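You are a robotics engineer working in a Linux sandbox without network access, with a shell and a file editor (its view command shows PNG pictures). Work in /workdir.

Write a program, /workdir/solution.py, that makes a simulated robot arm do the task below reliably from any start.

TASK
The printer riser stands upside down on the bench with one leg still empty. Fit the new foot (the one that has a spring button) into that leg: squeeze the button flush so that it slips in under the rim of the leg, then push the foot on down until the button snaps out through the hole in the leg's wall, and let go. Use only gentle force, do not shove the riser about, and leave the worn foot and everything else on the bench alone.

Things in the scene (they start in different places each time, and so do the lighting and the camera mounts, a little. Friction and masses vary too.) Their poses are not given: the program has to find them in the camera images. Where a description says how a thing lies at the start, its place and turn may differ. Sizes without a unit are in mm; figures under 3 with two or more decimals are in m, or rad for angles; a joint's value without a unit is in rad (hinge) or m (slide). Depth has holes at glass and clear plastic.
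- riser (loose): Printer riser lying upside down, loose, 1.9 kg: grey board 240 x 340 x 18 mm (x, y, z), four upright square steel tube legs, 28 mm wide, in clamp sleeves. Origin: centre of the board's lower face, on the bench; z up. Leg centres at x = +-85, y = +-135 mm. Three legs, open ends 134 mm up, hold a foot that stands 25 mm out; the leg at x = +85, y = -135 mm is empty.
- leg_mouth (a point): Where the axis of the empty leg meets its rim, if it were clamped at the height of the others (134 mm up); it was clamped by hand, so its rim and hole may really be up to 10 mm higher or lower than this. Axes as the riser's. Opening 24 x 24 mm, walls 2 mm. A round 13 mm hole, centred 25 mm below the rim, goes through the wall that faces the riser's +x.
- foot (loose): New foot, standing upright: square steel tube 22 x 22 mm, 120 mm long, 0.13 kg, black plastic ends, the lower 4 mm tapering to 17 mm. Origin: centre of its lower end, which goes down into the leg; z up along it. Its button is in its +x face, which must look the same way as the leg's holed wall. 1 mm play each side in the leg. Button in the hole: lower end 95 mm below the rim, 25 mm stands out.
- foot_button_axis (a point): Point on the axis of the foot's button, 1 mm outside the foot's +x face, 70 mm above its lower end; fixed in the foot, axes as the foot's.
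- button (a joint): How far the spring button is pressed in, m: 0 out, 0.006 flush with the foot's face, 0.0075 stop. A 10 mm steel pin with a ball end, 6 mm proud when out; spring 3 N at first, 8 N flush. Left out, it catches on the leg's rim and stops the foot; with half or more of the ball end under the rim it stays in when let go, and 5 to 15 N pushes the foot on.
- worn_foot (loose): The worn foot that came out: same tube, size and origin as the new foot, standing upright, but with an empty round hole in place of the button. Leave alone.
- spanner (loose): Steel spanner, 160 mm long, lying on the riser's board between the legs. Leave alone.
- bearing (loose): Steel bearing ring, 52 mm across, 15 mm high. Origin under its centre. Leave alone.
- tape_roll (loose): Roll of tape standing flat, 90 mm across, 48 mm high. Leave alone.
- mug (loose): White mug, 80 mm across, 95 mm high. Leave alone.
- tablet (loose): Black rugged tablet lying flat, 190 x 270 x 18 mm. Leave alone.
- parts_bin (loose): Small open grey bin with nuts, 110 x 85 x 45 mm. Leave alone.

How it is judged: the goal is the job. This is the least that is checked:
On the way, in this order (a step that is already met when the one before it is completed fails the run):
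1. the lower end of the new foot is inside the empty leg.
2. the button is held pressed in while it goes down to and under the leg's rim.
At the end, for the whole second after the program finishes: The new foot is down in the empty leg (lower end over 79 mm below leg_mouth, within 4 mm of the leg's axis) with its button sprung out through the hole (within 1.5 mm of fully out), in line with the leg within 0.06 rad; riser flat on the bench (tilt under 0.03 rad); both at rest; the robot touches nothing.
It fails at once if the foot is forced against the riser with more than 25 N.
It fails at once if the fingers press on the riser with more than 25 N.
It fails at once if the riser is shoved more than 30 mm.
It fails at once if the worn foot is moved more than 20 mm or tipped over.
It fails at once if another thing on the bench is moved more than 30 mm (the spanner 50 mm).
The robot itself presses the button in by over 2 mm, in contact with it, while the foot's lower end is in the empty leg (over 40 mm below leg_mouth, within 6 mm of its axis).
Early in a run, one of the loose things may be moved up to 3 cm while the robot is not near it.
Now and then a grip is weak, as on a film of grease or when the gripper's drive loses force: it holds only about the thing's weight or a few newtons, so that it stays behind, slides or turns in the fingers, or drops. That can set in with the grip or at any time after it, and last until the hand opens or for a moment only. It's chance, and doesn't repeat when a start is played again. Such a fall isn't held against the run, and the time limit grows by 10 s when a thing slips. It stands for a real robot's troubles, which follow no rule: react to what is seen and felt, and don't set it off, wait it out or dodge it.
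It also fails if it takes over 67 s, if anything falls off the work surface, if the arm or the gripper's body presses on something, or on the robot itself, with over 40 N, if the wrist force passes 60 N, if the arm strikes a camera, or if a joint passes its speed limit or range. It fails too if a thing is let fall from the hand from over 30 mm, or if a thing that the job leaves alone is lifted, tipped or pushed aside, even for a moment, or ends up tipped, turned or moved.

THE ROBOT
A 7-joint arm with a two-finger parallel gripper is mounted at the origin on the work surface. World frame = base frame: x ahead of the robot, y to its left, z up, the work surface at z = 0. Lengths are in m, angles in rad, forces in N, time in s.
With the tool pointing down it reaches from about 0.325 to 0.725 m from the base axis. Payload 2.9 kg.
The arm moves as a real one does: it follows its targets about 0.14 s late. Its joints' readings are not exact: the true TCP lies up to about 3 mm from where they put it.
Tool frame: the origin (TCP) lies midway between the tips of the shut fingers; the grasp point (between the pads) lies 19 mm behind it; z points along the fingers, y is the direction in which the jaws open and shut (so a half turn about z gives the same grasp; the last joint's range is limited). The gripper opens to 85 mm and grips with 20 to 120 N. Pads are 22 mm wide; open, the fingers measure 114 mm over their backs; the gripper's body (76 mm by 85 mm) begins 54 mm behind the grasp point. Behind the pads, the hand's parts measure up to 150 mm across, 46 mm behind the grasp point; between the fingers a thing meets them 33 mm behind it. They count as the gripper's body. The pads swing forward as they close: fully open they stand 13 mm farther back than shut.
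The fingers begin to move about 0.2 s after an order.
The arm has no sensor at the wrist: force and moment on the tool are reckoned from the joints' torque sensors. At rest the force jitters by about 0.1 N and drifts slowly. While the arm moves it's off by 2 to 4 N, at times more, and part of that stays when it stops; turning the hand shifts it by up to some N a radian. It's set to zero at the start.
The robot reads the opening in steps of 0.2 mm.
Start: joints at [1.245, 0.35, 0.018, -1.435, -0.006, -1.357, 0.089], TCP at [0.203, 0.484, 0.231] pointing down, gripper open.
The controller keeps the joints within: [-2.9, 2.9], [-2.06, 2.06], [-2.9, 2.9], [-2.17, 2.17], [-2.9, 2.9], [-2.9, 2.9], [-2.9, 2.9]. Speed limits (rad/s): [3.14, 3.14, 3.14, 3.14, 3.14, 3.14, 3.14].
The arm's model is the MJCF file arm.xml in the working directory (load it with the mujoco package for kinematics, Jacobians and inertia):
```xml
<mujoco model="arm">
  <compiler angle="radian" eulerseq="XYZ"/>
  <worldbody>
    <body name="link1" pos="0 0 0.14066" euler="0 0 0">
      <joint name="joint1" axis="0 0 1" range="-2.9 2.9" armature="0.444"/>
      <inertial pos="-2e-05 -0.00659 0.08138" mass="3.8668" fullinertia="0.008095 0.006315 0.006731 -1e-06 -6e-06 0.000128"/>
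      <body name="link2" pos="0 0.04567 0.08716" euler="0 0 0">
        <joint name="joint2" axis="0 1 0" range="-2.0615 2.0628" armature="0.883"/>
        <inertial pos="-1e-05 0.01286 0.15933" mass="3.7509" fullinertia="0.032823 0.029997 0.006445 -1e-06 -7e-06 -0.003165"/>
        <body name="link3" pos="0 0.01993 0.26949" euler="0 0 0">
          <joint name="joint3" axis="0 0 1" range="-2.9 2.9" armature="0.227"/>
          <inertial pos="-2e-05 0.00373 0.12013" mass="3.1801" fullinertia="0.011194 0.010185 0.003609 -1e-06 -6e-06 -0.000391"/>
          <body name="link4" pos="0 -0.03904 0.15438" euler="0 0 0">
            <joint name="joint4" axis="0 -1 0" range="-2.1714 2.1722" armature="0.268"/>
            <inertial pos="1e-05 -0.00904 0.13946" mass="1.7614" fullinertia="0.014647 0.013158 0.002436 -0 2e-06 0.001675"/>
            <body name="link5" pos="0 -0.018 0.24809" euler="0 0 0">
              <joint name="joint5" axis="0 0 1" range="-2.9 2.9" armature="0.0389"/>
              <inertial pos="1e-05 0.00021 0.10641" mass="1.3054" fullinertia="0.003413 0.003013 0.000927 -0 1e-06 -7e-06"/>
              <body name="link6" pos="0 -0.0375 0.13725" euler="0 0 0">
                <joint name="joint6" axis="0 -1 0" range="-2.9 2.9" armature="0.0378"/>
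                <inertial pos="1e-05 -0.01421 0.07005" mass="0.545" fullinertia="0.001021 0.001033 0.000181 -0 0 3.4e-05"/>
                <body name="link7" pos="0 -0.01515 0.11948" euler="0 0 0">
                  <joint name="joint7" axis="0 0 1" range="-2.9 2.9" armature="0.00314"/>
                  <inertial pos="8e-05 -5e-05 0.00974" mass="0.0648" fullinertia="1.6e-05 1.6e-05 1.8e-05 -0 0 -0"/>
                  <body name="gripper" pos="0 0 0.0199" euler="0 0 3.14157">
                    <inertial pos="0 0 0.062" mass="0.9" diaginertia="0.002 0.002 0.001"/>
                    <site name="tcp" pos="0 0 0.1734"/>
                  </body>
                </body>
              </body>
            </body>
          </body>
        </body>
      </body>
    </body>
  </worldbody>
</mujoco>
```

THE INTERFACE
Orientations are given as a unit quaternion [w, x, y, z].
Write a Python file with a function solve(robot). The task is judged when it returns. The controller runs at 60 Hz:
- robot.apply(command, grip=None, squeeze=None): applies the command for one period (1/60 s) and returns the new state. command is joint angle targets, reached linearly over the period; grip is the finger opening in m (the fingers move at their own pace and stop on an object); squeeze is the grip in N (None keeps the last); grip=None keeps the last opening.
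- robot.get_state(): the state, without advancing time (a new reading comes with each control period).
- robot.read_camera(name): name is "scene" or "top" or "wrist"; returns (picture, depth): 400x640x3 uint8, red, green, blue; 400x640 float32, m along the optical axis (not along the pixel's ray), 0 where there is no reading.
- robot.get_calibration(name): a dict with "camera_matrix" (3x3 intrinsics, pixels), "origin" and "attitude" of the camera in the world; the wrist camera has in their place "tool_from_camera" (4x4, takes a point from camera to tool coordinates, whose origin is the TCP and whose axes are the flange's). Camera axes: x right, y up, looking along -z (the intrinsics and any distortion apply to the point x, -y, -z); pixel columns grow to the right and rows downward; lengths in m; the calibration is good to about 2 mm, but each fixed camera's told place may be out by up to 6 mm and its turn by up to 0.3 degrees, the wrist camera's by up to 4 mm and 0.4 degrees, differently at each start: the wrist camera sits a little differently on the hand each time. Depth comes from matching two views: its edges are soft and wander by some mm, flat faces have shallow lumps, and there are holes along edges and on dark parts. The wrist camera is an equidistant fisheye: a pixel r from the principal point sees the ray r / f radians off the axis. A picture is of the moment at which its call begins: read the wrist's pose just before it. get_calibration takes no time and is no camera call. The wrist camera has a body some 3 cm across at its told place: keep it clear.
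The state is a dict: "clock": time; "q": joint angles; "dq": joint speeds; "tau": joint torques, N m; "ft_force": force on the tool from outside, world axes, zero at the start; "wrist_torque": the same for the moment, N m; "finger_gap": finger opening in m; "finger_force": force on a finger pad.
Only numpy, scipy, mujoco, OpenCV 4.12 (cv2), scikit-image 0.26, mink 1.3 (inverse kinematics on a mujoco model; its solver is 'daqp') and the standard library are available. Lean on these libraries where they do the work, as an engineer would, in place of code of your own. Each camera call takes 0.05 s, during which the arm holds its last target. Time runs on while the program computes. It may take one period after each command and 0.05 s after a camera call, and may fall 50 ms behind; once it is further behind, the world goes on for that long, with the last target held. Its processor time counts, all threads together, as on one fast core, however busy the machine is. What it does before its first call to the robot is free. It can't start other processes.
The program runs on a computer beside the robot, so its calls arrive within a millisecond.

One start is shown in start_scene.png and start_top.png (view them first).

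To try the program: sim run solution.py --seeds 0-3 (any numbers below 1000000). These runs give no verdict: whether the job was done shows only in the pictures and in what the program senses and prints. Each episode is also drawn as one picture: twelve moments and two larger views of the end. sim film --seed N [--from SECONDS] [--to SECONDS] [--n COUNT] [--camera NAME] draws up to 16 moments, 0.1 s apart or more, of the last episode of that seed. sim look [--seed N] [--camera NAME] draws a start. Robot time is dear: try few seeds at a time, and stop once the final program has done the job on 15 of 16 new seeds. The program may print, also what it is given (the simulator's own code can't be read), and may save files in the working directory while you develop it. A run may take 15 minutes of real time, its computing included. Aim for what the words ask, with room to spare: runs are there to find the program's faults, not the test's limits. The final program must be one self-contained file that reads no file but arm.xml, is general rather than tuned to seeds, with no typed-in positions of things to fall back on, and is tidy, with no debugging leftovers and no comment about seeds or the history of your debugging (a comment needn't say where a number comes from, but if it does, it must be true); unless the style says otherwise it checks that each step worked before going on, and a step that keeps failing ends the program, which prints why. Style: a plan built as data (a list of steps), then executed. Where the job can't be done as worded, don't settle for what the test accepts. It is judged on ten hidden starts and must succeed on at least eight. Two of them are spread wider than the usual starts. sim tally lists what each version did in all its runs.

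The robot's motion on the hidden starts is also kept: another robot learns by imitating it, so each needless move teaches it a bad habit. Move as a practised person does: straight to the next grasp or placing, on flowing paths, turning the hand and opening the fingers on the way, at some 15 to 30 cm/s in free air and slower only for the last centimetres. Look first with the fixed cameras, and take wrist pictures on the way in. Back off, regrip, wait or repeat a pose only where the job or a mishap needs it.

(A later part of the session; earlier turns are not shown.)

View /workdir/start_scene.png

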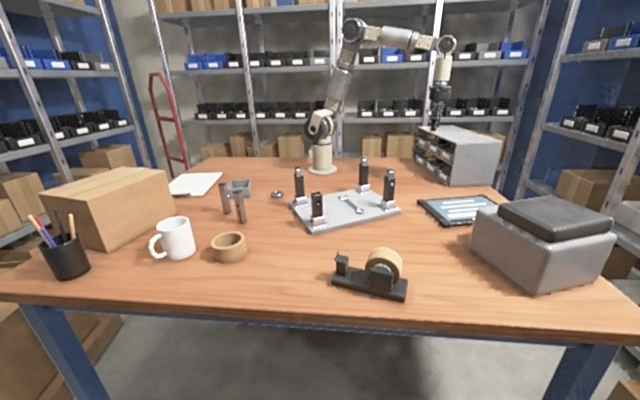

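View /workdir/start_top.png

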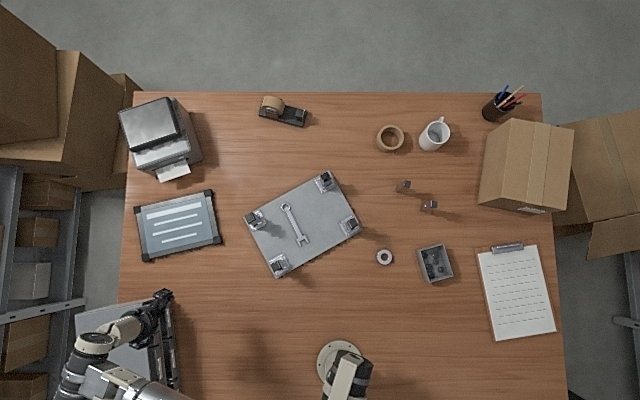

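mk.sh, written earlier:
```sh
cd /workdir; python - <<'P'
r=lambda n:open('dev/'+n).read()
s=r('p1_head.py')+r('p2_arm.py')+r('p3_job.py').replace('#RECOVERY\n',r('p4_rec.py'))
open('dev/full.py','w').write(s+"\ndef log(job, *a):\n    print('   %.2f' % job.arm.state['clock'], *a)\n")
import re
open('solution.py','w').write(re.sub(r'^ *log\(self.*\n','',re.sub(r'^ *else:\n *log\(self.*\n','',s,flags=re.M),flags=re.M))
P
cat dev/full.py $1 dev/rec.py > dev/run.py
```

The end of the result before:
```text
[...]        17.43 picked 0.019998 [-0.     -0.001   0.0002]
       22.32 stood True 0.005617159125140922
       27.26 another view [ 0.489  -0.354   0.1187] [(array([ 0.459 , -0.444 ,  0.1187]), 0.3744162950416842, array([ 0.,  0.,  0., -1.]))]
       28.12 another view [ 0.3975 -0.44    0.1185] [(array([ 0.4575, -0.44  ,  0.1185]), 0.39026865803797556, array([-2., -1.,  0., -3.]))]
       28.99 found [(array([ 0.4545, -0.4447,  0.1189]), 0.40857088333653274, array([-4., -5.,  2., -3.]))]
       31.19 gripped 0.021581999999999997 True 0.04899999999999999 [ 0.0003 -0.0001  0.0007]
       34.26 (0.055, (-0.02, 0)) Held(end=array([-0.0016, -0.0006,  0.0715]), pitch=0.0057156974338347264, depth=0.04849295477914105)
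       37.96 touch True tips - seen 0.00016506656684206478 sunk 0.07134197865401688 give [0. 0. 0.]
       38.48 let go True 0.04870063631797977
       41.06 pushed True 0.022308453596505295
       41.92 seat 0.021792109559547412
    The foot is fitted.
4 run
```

```bash
cd /workdir && cat dev/mk.sh && cat dev/p1_head.py
```

```bash
cd /workdir && cat dev/p2_arm.py dev/p4_rec.py
```

```bash
cd /workdir && cat dev/p3_job.py; cat dev/drop.py dev/side.py dev/rec.py; sim tally
```

```text
cd /workdir; python - <<'P'
r=lambda n:open('dev/'+n).read()
s=r('p1_head.py')+r('p2_arm.py')+r('p3_job.py').replace('#RECOVERY\n',r('p4_rec.py'))
open('dev/full.py','w').write(s+"\ndef log(job, *a):\n    print('   %.2f' % job.arm.state['clock'], *a)\n")
import re
open('solution.py','w').write(re.sub(r'^ *log\(self.*\n','',re.sub(r'^ *else:\n *log\(self.*\n','',s,flags=re.M),flags=re.M))
P
cat dev/full.py $1 dev/rec.py > dev/run.py
"""Fit the new spring-button foot into the empty leg of the printer riser.

The foot is gripped from above with the tip of one pad on its button, so that the
grip itself holds the button flush.  It is lowered into the leg until the fingertips
meet the rim, let go, and pushed home with the shut fingers.  PLAN, at the end of
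the file, lists the steps, those that mend a slip or a drop included.

A hand pose is [x, y, z, yaw, pitch] of the TCP.  Yaw is the heading of the tool's x
axis, on which side the wrist camera sits; pitch swings the fingers from straight
down towards that heading.
"""
import itertools
from collections import Counter, deque, namedtuple
from dataclasses import dataclass, field
from enum import Enum

import cv2
import mink
import mujoco
import numpy as np
from scipy import ndimage
from scipy.spatial import cKDTree
from scipy.spatial.transform import Rotation

DT = 1 / 60
UP = np.array([0.0, 0.0, 1.0])

# The parts, m.
FOOT_LENGTH, FOOT_HALF, TAPER = 0.120, 0.011, 0.004
BUTTON_HEIGHT, BUTTON_PROUD, BUTTON_RADIUS = 0.070, 0.006, 0.005
LEG_HALF, BORE_HALF = 0.014, 0.012
RIM_HEIGHT, FILLED_LEG_HEIGHT = 0.134, 0.159
RIM_ROUNDING = 0.005                            # soft depth shows the thin rim this much too low
SEATED_DEPTH = 0.095
EMPTY_LEG = 0.085 - 0.135j                      # x + iy in the riser's frame
FILLED_LEGS = np.array([0.085 + 0.135j, -0.085 + 0.135j, -0.085 - 0.135j])
BOARD_HALF = (0.120, 0.170)

# The way of working.
TIP_ABOVE_BUTTON = 0.001                        # fingertip over the button's axis in the grip
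GRIP_DEPTH = FOOT_LENGTH - BUTTON_HEIGHT - TIP_ABOVE_BUTTON
SHALLOW_GRIP_DEPTH = 0.022                      # when a neighbour is in the way of the knuckles
OPEN_GAP, WIDE_GAP = 0.037, 0.046
SQUEEZE, FIRM_SQUEEZE = 40.0, 80.0
TRAVEL, APPROACH = 0.27, 0.10                   # m/s
TURN_RATE = 1.8                                 # rad/s
CAREFUL, CAREFUL_TURN = 0.18, 1.0               # the same with the hand tilted
LOOK_HEIGHT = 0.230                             # TCP, while looking for the button
CARRY_HEIGHT = 0.188                            # lower end of the carried foot


# What is known of the new foot.  Each step of the plan starts from one of these.
Stage = Enum("Stage", "UNSEEN STANDING CHOSEN GRIPPED LIFTED OVER_LEG ON_RIM UNDER_RIM PUSHED "
                      "SEATED LOST LYING")


class Mishap(Exception):
    """A step did not work, and has left the foot at `stage` (None: beyond mending)."""

    def __init__(self, why, stage):
        super().__init__(why)
        self.stage = stage


def wrap(angle, period=2 * np.pi):
    return (angle + period / 2) % period - period / 2


def heading(yaw):
    return np.array([np.cos(yaw), np.sin(yaw), 0.0])


def bearing(v):
    return np.arctan2(v[1], v[0])


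def face_normals(yaw):
    a = yaw + np.arange(4) * np.pi / 2
    return np.stack([np.cos(a), np.sin(a), np.zeros(4)], 1)


def attitude(yaw, pitch):
    c, s, ahead = np.cos(pitch), np.sin(pitch), heading(yaw)
    return np.column_stack([c * ahead + s * UP, heading(yaw - np.pi / 2), s * ahead - c * UP])


def raised(pose, height):
    return pose + np.array([0, 0, height, 0, 0])


def transform(T, points):
    return points @ T[:3, :3].T + T[:3, 3]


# ---------------------------------------------------------------------------- edges

def sample(image, uv):
    grid = uv.reshape(len(uv), -1, 2).astype(np.float32)
    values = cv2.remap(image, grid, None, cv2.INTER_LINEAR, borderMode=cv2.BORDER_REPLICATE)
    return values.reshape(*uv.shape[:-1], -1)


def along(segments):
    """Points spread along each of some line segments: (edge, point, xyz)."""
    t = np.linspace(0.15, 0.85, 6)[:, None]
    segments = np.asarray(segments)
    return segments[:, :1] * (1 - t) + segments[:, 1:] * t


def square_edges(centre, yaw, half):
    """The eight half sides of a level square."""
    normals = face_normals(yaw)
    middle, side = centre + half * normals, half * np.roll(normals, -1, 0)
    return along(np.concatenate([np.stack([middle - side, middle], 1),
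                                 np.stack([middle, middle + side], 1)]))


def edge_normals(uv):
    t = uv[:, -1] - uv[:, 0]
    return (t[:, ::-1] * [1, -1] / np.linalg.norm(t, axis=1, keepdims=True))[:, None]


def contrast(image, uv, shifts):
    """Colour step across each edge for each shift of it: (shift, edge)."""
    points, across = uv + shifts, 0.6 * edge_normals(uv)
    step = sample(image, points + across) - sample(image, points - across)
    return np.linalg.norm(step.mean(2), axis=-1)


def best_shift(image, uv, reach, pitch=1.0):
    """The shift, in pixels, that lays an outline best on the picture, and its score."""
    axis = np.arange(-reach, reach + pitch / 2, pitch)
    shifts = np.stack(np.meshgrid(axis, axis), -1).reshape(-1, 2)
    score = np.sqrt(contrast(image, uv, shifts[:, None, None])).mean(1)
    return shifts[score.argmax()], score.max()


def fit_outline(image, outline, guess, spread, shift, reaches=(2.0, 1.25, 1.25)):
    """Robustly fit the parameters of outline(x), in pixels, to the picture's edges.

    Returns the parameters and the share of the edges that were found in place.
    """
    guess, spread = np.asarray(guess, float), np.asarray(spread, float)
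    x, unit = guess.copy(), np.eye(len(guess))
    for reach in reaches:
        uv = outline(x)
        normals = edge_normals(uv)
        offsets = np.arange(-reach, reach + 0.01, 0.125)
        steps = contrast(image, uv + shift, offsets[:, None, None, None] * normals)
        peak = np.maximum(steps - 0.7 * steps.max(0), 0) + 1e-9
        miss = offsets @ peak / peak.sum(0) + (normals * shift).sum(-1)[:, 0]
        jacobian = np.stack([((outline(x + 0.01 * spread * e) - uv) * normals).sum(-1).mean(1)
                             for e in unit], 1) / 0.01
        weight = trust = np.minimum(steps.max(0) / 15, 1) / 0.3
        for _ in range(4):
            change = np.linalg.lstsq(np.vstack([jacobian * weight[:, None], unit]),
                                     np.r_[miss * weight, (guess - x) / spread], rcond=None)[0]
            residual = miss - jacobian @ change
            weight = trust / np.hypot(1, residual / 0.4)
        x, shift = x + change * spread, 0.0
    return x, np.mean((abs(residual) < 0.7) & (steps.max(0) > 4))


# ---------------------------------------------------------------------- wrist camera

class Fisheye:
    def __init__(self, matrix):
        self.focal, self.centre = matrix[0, 0], matrix[:2, 2]
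        v, u = np.mgrid[:400, :640]
        a, b = (u - self.centre[0]) / self.focal, (v - self.centre[1]) / self.focal
        angle = np.hypot(a, b) + 1e-9
        k = np.tan(angle) / angle
        self.rays = np.stack([a * k, -b * k, -np.ones_like(a)], -1)

    def project(self, points, camera):
        p = (points - camera[:3, 3]) @ camera[:3, :3]
        r = np.hypot(p[..., 0], p[..., 1]) + 1e-12
        scale = self.focal * np.arctan2(r, -p[..., 2]) / r
        return p[..., :2] * [1, -1] * scale[..., None] + self.centre


@dataclass
class Picture:
    """A wrist picture, with the camera's pose in the frame that it is measured in."""
    rgb: np.ndarray
    depth: np.ndarray
    lens: Fisheye
    camera: np.ndarray

    @property
    def eye(self):
        return self.camera[:3, 3]

    def project(self, points):
        return self.lens.project(points, self.camera)

    def window(self, point, radius):
        """The part of the picture that holds a ball about a point."""
        u, v = self.project(point)
        r = 1.2 * self.lens.focal * radius / np.linalg.norm(point - self.eye)
        rows, columns = np.clip([v - r, v + r + 1], 0, 400), np.clip([u - r, u + r + 1], 0, 640)
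        return np.s_[int(rows[0]):int(rows[1]), int(columns[0]):int(columns[1])]

    def cloud(self, window):
        """The points seen in a window; NaN where there is no reading."""
        depth = np.where(self.depth[window] > 0, self.depth[window], np.nan)
        return transform(self.camera, self.lens.rays[window] * depth[..., None])

    def clear(self, points, ceiling):
        """Which points are in the picture and not behind something higher than `ceiling`."""
        around = np.array([[0, 0], [3, 0], [-3, 0], [0, 3], [0, -3]])
        uv = np.rint(self.project(points))[..., None, :].astype(int) + around
        inside = ((uv >= 0) & (uv < [640, 400])).all((-1, -2))
        u, v = uv[..., 0].clip(0, 639), uv[..., 1].clip(0, 399)
        depth = self.depth[v, u]
        height = transform(self.camera, self.lens.rays[v, u] * depth[..., None])[..., 2]
        return inside & ~((depth > 0) & (height > ceiling)).any(-1) & (depth > 0).any(-1)


def tip_setback(gap):
    """How far behind the TCP the fingertips stand: the pads swing on a link."""
    return 0.0572 - np.sqrt(0.0575 ** 2 - (gap / 2 - 0.0057) ** 2)


def locate_camera(picture, gap):
    """The camera's true pose on the hand, from how it sees the pads; None if unsure.

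    The pads' outline gives the direction to them, the depth of their sides the range.
    """
    half, thick, side = 0.0102, 0.007, 0.0114
    z = -tip_setback(gap) - 0.0009
    edges = []
    for s in (-1, 1):
        y = s * (gap / 2 + 0.0001)
        edges += [[(half, y + s * 0.001, z), (half, y + s * thick, z)],
                  [(half, y, z), (0, y, z)], [(0, y, z), (-half, y, z)],
                  [(-half, y, z - 0.001), (-half, y, z - 0.009)],
                  [(-half, y, z - 0.009), (-half, y, z - 0.017)]]
    points = along(edges)

    def camera(x):
        moved = picture.camera.copy()
        moved[:3, :3] = Rotation.from_rotvec([0, 0, x[3]]).as_matrix() @ moved[:3, :3]
        moved[:3, 3] += x[:3]
        return moved

    def outline(x):
        return picture.lens.project(points, camera(x))

    image = picture.rgb.astype(np.float32)
    shift, _ = best_shift(image, outline(np.zeros(4)), 12)
    x, found = fit_outline(image, outline, np.zeros(4), [0.003, 0.003, 0.003, 0.004], shift,
                           (3.0, 2.0, 1.25))
    fitted = Picture(picture.rgb, picture.depth, picture.lens, camera(x))
    p = fitted.cloud(fitted.window(np.array([0, 0, z - 0.02]), gap / 2 + 0.015))
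    on_side = ((abs(abs(p[..., 1]) - gap / 2 - 0.004) < 0.002)
               & (abs(p[..., 2] - z + 0.018) < 0.011) & (abs(p[..., 0] - side) < 0.003))
    if found < 0.7 or on_side.sum() < 60:
        return None
    sight = np.array([half, 0, z]) - fitted.eye
    fitted.camera[:3, 3] += sight * (side - np.median(p[on_side][:, 0])) / sight[0]
    return fitted.camera


def find_caps(picture, near, radius):
    """Centres of the foot-sized flat tops near a point and at about its height."""
    p = picture.cloud(picture.window(near, radius + 0.02))
    if p.size == 0:
        return []
    level = (abs(p[..., 2] - near[2]) < 0.008) & (
        np.linalg.norm(p[..., :2] - near[:2], axis=-1) < radius + 0.02)
    labels, count = ndimage.label(level)
    caps = []
    for label in 1 + np.flatnonzero(np.bincount(labels.ravel(), minlength=count + 1)[1:] > 80):
        top = p[labels == label]
        top = top[top[:, 2] > np.percentile(top[:, 2], 75) - 0.003]
        low, high = np.percentile(top[:, :2], [2, 98], axis=0)
        centre = (low + high) / 2
        middle = top[np.linalg.norm(top[:, :2] - centre, axis=1) < 0.008]
        if (0.015 < min(high - low) and max(high - low) < 0.034 and len(middle) > 0.2 * len(top)
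                and np.linalg.norm(centre - near[:2]) < radius):
            caps.append(np.r_[centre, np.median(middle[:, 2])])
    return caps


def top_height(picture, place, low, high):
    """Height of the flat top seen above a place, between two heights; None if there is none."""
    p = picture.cloud(picture.window(np.r_[place[:2], (low + high) / 2], (high - low) / 2 + 0.01))
    z = p[np.linalg.norm(p[..., :2] - place[:2], axis=-1) < 0.007][:, 2]
    z = z[(z > low) & (z < high)]
    if len(z) < 30:
        return None
    top = z[abs(z - np.percentile(z, 70)) < 0.002]
    return np.median(top) if len(top) > 0.4 * len(z) else None


def fit_cap(picture, cap):
    """Centre and yaw (to a quarter turn) of a foot's grey top; None if it is not clear."""
    if not picture.clear(square_edges(cap, 0, FOOT_HALF), cap[2] + 0.008).mean() > 0.9:
        return None
    red, green, blue = cv2.split(picture.rgb.astype(np.float32))
    image = cv2.merge([red - blue, 0.2 * green])

    def outline(x):
        return picture.project(square_edges(np.r_[x[:2], cap[2]], x[2], FOOT_HALF - 0.0002))

    yaws = np.linspace(0, np.pi / 2, 12, endpoint=False)
    trials = [best_shift(image, outline([*cap[:2], yaw]), 3) for yaw in yaws]
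    best = np.argmax([score for _, score in trials])
    x, found = fit_outline(image, outline, [*cap[:2], yaws[best]], [0.004, 0.004, 0.2],
                           trials[best][0])
    return (np.r_[x[:2], cap[2]], x[2]) if found > 0.6 else None


def shows_button(picture, top, normal):
    """Whether a face of a standing foot has the button; None if the picture cannot tell.

    The faces mirror the brown bench, and so does the worn foot's hole, but the ball end
    is grey and glints.
    """
    ball = top + (FOOT_HALF + 0.001) * normal - (FOOT_LENGTH - BUTTON_HEIGHT) * UP
    sight = ball - picture.eye
    if (normal @ (picture.eye - top) < 0.02 or np.linalg.norm(sight) > 0.46
            or not picture.clear(ball, top[2] + 0.008)):
        return None
    window = picture.window(ball, 0.01)
    rays = picture.lens.rays[window] @ picture.camera[:3, :3].T
    rays /= np.linalg.norm(rays, axis=-1, keepdims=True)
    miss = np.linalg.norm(np.cross(rays, sight), axis=-1)
    at_top = picture.eye + rays * ((top[2] - picture.eye[2]) / rays[..., 2:]) - top
    past_cap = abs(at_top @ face_normals(bearing(normal)).T).max(-1) > FOOT_HALF + 0.001
    p = picture.cloud(window)
    other = (np.linalg.norm(p[..., :2] - top[:2], axis=-1) > 0.025) & (p[..., 2] > ball[2] + 0.015)
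    disc, ring = past_cap & (miss < 0.0038), past_cap & (miss > 0.0062) & (miss < 0.009)
    if disc.sum() < 10 or ring.sum() < 10 or other[miss < 0.009].any():
        return None
    rgb = picture.rgb[window].astype(float)
    brown = (rgb[..., 0] - rgb[..., 2]) / (rgb.sum(-1) + 1)
    if np.median(brown[ring]) < 0.03:
        return None
    tint = brown[disc].mean() / np.median(brown[ring])
    glint = rgb[disc][:, 2].max() / (np.median(rgb[ring][:, 2]) + 1)
    if tint < 0.68 and glint > 1.3:
        return True
    return False if tint > 0.8 else None


def fit_mouth(picture, guess, yaw):
    """Centre and yaw of the empty leg's rim, searched near a guess; None if it is not clear.

    Depth places the walls to a pixel or so; the rim's edges in colour then refine that.
    """
    p = picture.cloud(picture.window(guess, 0.06)).reshape(-1, 3)
    p = p[(np.linalg.norm(p[:, :2] - guess[:2], axis=1) < 0.052)
          & (abs(p[:, 2] - RIM_HEIGHT + 0.003) < 0.019)]
    if len(p) < 100:
        return None
    height = np.percentile(p[:, 2], 92)
    normals = face_normals(yaw)
    low, high = np.percentile(p[p[:, 2] > height - 0.006] @ normals[:2].T, [2, 98], axis=0)
    centre = np.r_[((low + high) / 2 @ normals[:2])[:2], height + RIM_ROUNDING]
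    if (abs(high - low - 2 * LEG_HALF).max() > 0.005
            or not picture.clear(square_edges(centre, yaw, BORE_HALF), height + 0.008).all()):
        return None
    wall, p = (LEG_HALF + BORE_HALF) / 2, p[p[:, 2] > height - 0.012]
    for _ in range(2):
        out = (p - centre) @ normals.T
        # Of each wall the camera sees the outer or the inner face, or only the top.
        out -= wall + 0.001 * np.clip((normals @ (picture.eye - centre) - wall) / 0.03, -1, 1)
        on_wall = (abs(out) < 0.004) & (abs(np.roll(out, 1, 1) + wall) < 0.009)
        for k in (0, 1):
            misses = np.r_[out[on_wall[:, k], k], -out[on_wall[:, k + 2], k + 2]]
            if len(misses) < 15:
                return None
            centre += misses.mean() * normals[k]

    def outline(x):
        return picture.project(np.concatenate(
            [square_edges(np.r_[x[:2], centre[2]], x[2], half) for half in (LEG_HALF, BORE_HALF)]))

    start, image = np.r_[centre[:2], yaw], picture.rgb.astype(np.float32)
    shift, _ = best_shift(image, outline(start), 1.5, 0.25)
    x, found = fit_outline(image, outline, start, [0.0008, 0.0008, 0.03], shift, (0.875,))
    return (np.r_[x[:2], centre[2]], x[2]) if found > 0.6 else None


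Held = namedtuple("Held", "end pitch depth")
Held.__doc__ = """A foot in the hand: its lower end in the tool frame, how far it is turned about
the jaws' axis, and how far its top lies behind the fingertips."""


def fit_held(picture):
    """How the foot sits between the pads, from a picture in the tool frame; None if it does not."""
    p = picture.cloud(np.s_[80:400:2, 270:350:2]).reshape(-1, 3)
    p = p[(abs(p[:, 1]) < 0.006) & (abs(p[:, 0]) < 0.05) & (abs(p[:, 2] - 0.02) < 0.078)]
    front = p[(p[:, 2] > 0.0) & (p[:, 2] < 0.055)]
    if len(front) < 50:
        return None
    slope, offset = np.polyfit(front[:, 2], front[:, 0], 1)
    for tolerance in (0.003, 0.0015, 0.0012):
        front = p[abs(p[:, 0] - offset - slope * p[:, 2]) < tolerance]
        if len(front) < 50:
            return None
        slope, offset = np.polyfit(front[:, 2], front[:, 0], 1)
    pitch = np.arctan(slope)
    axis, normal = np.array([[np.sin(pitch), 0, np.cos(pitch)], [np.cos(pitch), 0, -np.sin(pitch)]])
    behind = offset * normal[0] - p @ normal
    top = p[(behind > 0.003) & (behind < 0.016) & (p @ axis < 0.0)] @ axis
    if len(top) < 15 or np.median(abs(top - np.median(top))) > 0.0015:
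        return None
    depth = -np.median(top)
    end = (offset * normal[0] - FOOT_HALF) * normal + (FOOT_LENGTH - depth) * axis
    across = np.array([0, FOOT_HALF, 0])
    brow = FOOT_HALF * normal - TAPER * axis
    edges = [[brow - across, brow], [brow, brow + across]]
    edges += [[brow + s * across - k * axis, brow + s * across - (k + 0.02) * axis]
              for s in (-1, 1) for k in (0.0, 0.02)]
    points = along(edges) + end

    def outline(x):
        return picture.project(points + np.r_[x, 0])

    x, _ = fit_outline(picture.rgb.astype(np.float32), outline, [0, 0], [0.0003, 0.0008], 0.0)
    return Held(end + np.r_[x, 0], pitch, depth)


def new_things(picture, known):
    """Clusters of the points that stand over the bench where no known point does."""
    p = picture.cloud(np.s_[::2, ::2])
    new = (p[..., 2] > 0.012) & (p[..., 2] < min(0.15, picture.eye[2] - 0.155))
    new &= np.linalg.norm(p[..., :2] - picture.eye[:2], axis=-1) < 0.42
    gap, _ = cKDTree(known * [1, 1, 1.3]).query(p[new] * [1, 1, 1.3], distance_upper_bound=0.015)
    new[new] = np.isinf(gap)
    labels, _ = ndimage.label(new)
    return [p[labels == label] for label in 1 + np.flatnonzero(np.bincount(labels.ravel())[1:] > 40)]


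def fit_bar(points):
    """Centre and direction of the axis of a lying foot; None if the points are no such thing."""
    centre = points.mean(0)
    way = np.r_[np.linalg.svd(points[:, :2] - centre[:2], full_matrices=False)[2][0], 0.0]
    side = np.cross(UP, way)
    s, t = (points - centre) @ way, (points - centre) @ side
    ends = np.percentile(s, [0.5, 99.5])
    if not 0.104 < np.ptp(ends) < 0.135 or not 0.014 < np.ptp(np.percentile(t, [2, 98])) < 0.036:
        return None
    spine = []
    for station in ends.mean() + np.linspace(-0.045, 0.045, 10):
        ring = abs(s - station) < 0.006
        if ring.sum() < 8:
            return None
        upper = ring & (points[:, 2] > np.percentile(points[ring, 2], 90) - 0.012)
        middle = np.percentile(t[upper], [3, 97]).mean()
        crown = points[upper][np.argsort(abs(t[upper] - middle))[:upper.sum() // 2], 2]
        spine.append([station - ends.mean(), middle, np.median(crown) - FOOT_HALF])
    spine = np.array(spine)
    (drift, rise), (offset, height) = np.polyfit(spine[:, 0], spine[:, 1:], 1)
    axis = way + drift * side + rise * UP
    centre = np.r_[(centre + ends.mean() * way + offset * side)[:2], height]
    return (centre, axis / np.linalg.norm(axis)) if height > 0.006 and abs(rise) < 0.5 else None


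def end_rounding(picture, centre, axis):
    """How far the crown of a lying foot has sunk just short of the end that `axis` points to.
    It sinks more at the tapered end."""
    side = np.cross(UP, axis) / np.linalg.norm(axis[:2])
    s = np.arange(0.040, 0.070, 0.00025)
    lines = (centre + FOOT_HALF * np.cross(axis, side) + s[:, None] * axis
             + np.linspace(-0.006, 0.006, 13)[:, None, None] * side)
    heights = sample((picture.cloud(np.s_[:, :]) @ np.cross(axis, side)).astype(np.float32),
                     picture.project(lines))[..., 0]
    sunk = []
    for height in heights:
        known = np.isfinite(height)
        if known[:40].sum() > 20 and known[40:].sum() > 40:
            drop = np.nanmedian(height[:40]) - np.interp(s, s[known], height[known])
            edge = s[np.argmax(drop > 0.008)]
            sunk.append(drop[(s > edge - 0.0045) & (s <= edge - 0.002)].sum() / 10)
    return np.median(sunk) if sunk else 0.0


# ------------------------------------------------------------------------ top camera

def bench_cloud(robot):
    """What the top camera sees, with heights counted from the bench; NaN in the holes."""
    depth = robot.read_camera("top")[1]
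    calibration = robot.get_calibration("top")
    (fx, _, cx), (_, fy, cy), _ = calibration["camera_matrix"]
    turn = Rotation.from_quat(np.roll(calibration["attitude"], -1)).as_matrix()
    v, u = np.mgrid[:400, :640]
    depth = np.where(depth > 0, depth, np.nan)
    p = np.stack([(u - cx) / fx * depth, (cy - v) / fy * depth, -depth], -1) @ turn.T
    p += calibration["origin"]
    bench = p[::3, ::3].reshape(-1, 3)
    bench = bench[np.hypot(bench[:, 0], bench[:, 1]) < 0.9]
    plane, terms = np.zeros(3), np.c_[bench[:, :2], np.ones(len(bench))]
    for tolerance in (0.02, 0.01, 0.006, 0.005):
        flat = abs(terms @ plane - bench[:, 2]) < tolerance
        plane = np.linalg.lstsq(terms[flat], bench[flat, 2], rcond=None)[0]
    p[..., 2] -= p[..., :2] @ plane[:2] + plane[2]
    return p


def find_posts(cloud):
    """Tops of the thin upright things on the bench."""
    tall = (cloud[..., 2] > 0.07) & (np.hypot(cloud[..., 0], cloud[..., 1]) < 0.95)
    labels, _ = ndimage.label(ndimage.binary_closing(tall))
    posts = []
    for label, box in enumerate(ndimage.find_objects(labels), 1):
        p = cloud[box][(labels[box] == label) & tall[box]]
        if not 15 < len(p) < 400:
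            continue
        for _ in range(2):                      # two posts in line may show as one blob
            height = np.percentile(p[:, 2], 92)
            peak = p[np.argsort(p[:, 2])[-3], :2]
            own = np.linalg.norm(p[:, :2] - peak, axis=1) < 0.035
            top = p[own & (p[:, 2] > height - 0.012)]
            if len(top) > 5 and np.ptp(top[:, :2], axis=0).max() < 0.04:
                posts.append([*top[:, :2].mean(0), height])
            p = p[~own]
            if len(p) < 15:
                break
    return np.reshape(posts, (-1, 3))


def find_riser(posts):
    """The riser's origin and x direction, as complex numbers, from its three filled legs."""
    tops = posts[abs(posts[:, 2] - FILLED_LEG_HEIGHT + 0.003) < 0.014, :2] @ [1, 1j]
    fits = []
    for legs in map(np.array, itertools.permutations(tops, 3)):
        turn = np.vdot(FILLED_LEGS - FILLED_LEGS.mean(), legs - legs.mean())
        turn /= abs(turn)
        origin = legs.mean() - turn * FILLED_LEGS.mean()
        fits.append((abs(origin + turn * FILLED_LEGS - legs).max(), origin, turn))
    if not fits or min(error for error, _, _ in fits) > 0.012:
        raise Mishap("the riser's three filled legs were not found", Stage.UNSEEN)
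    return min(fits, key=lambda fit: fit[0])[1:]
```

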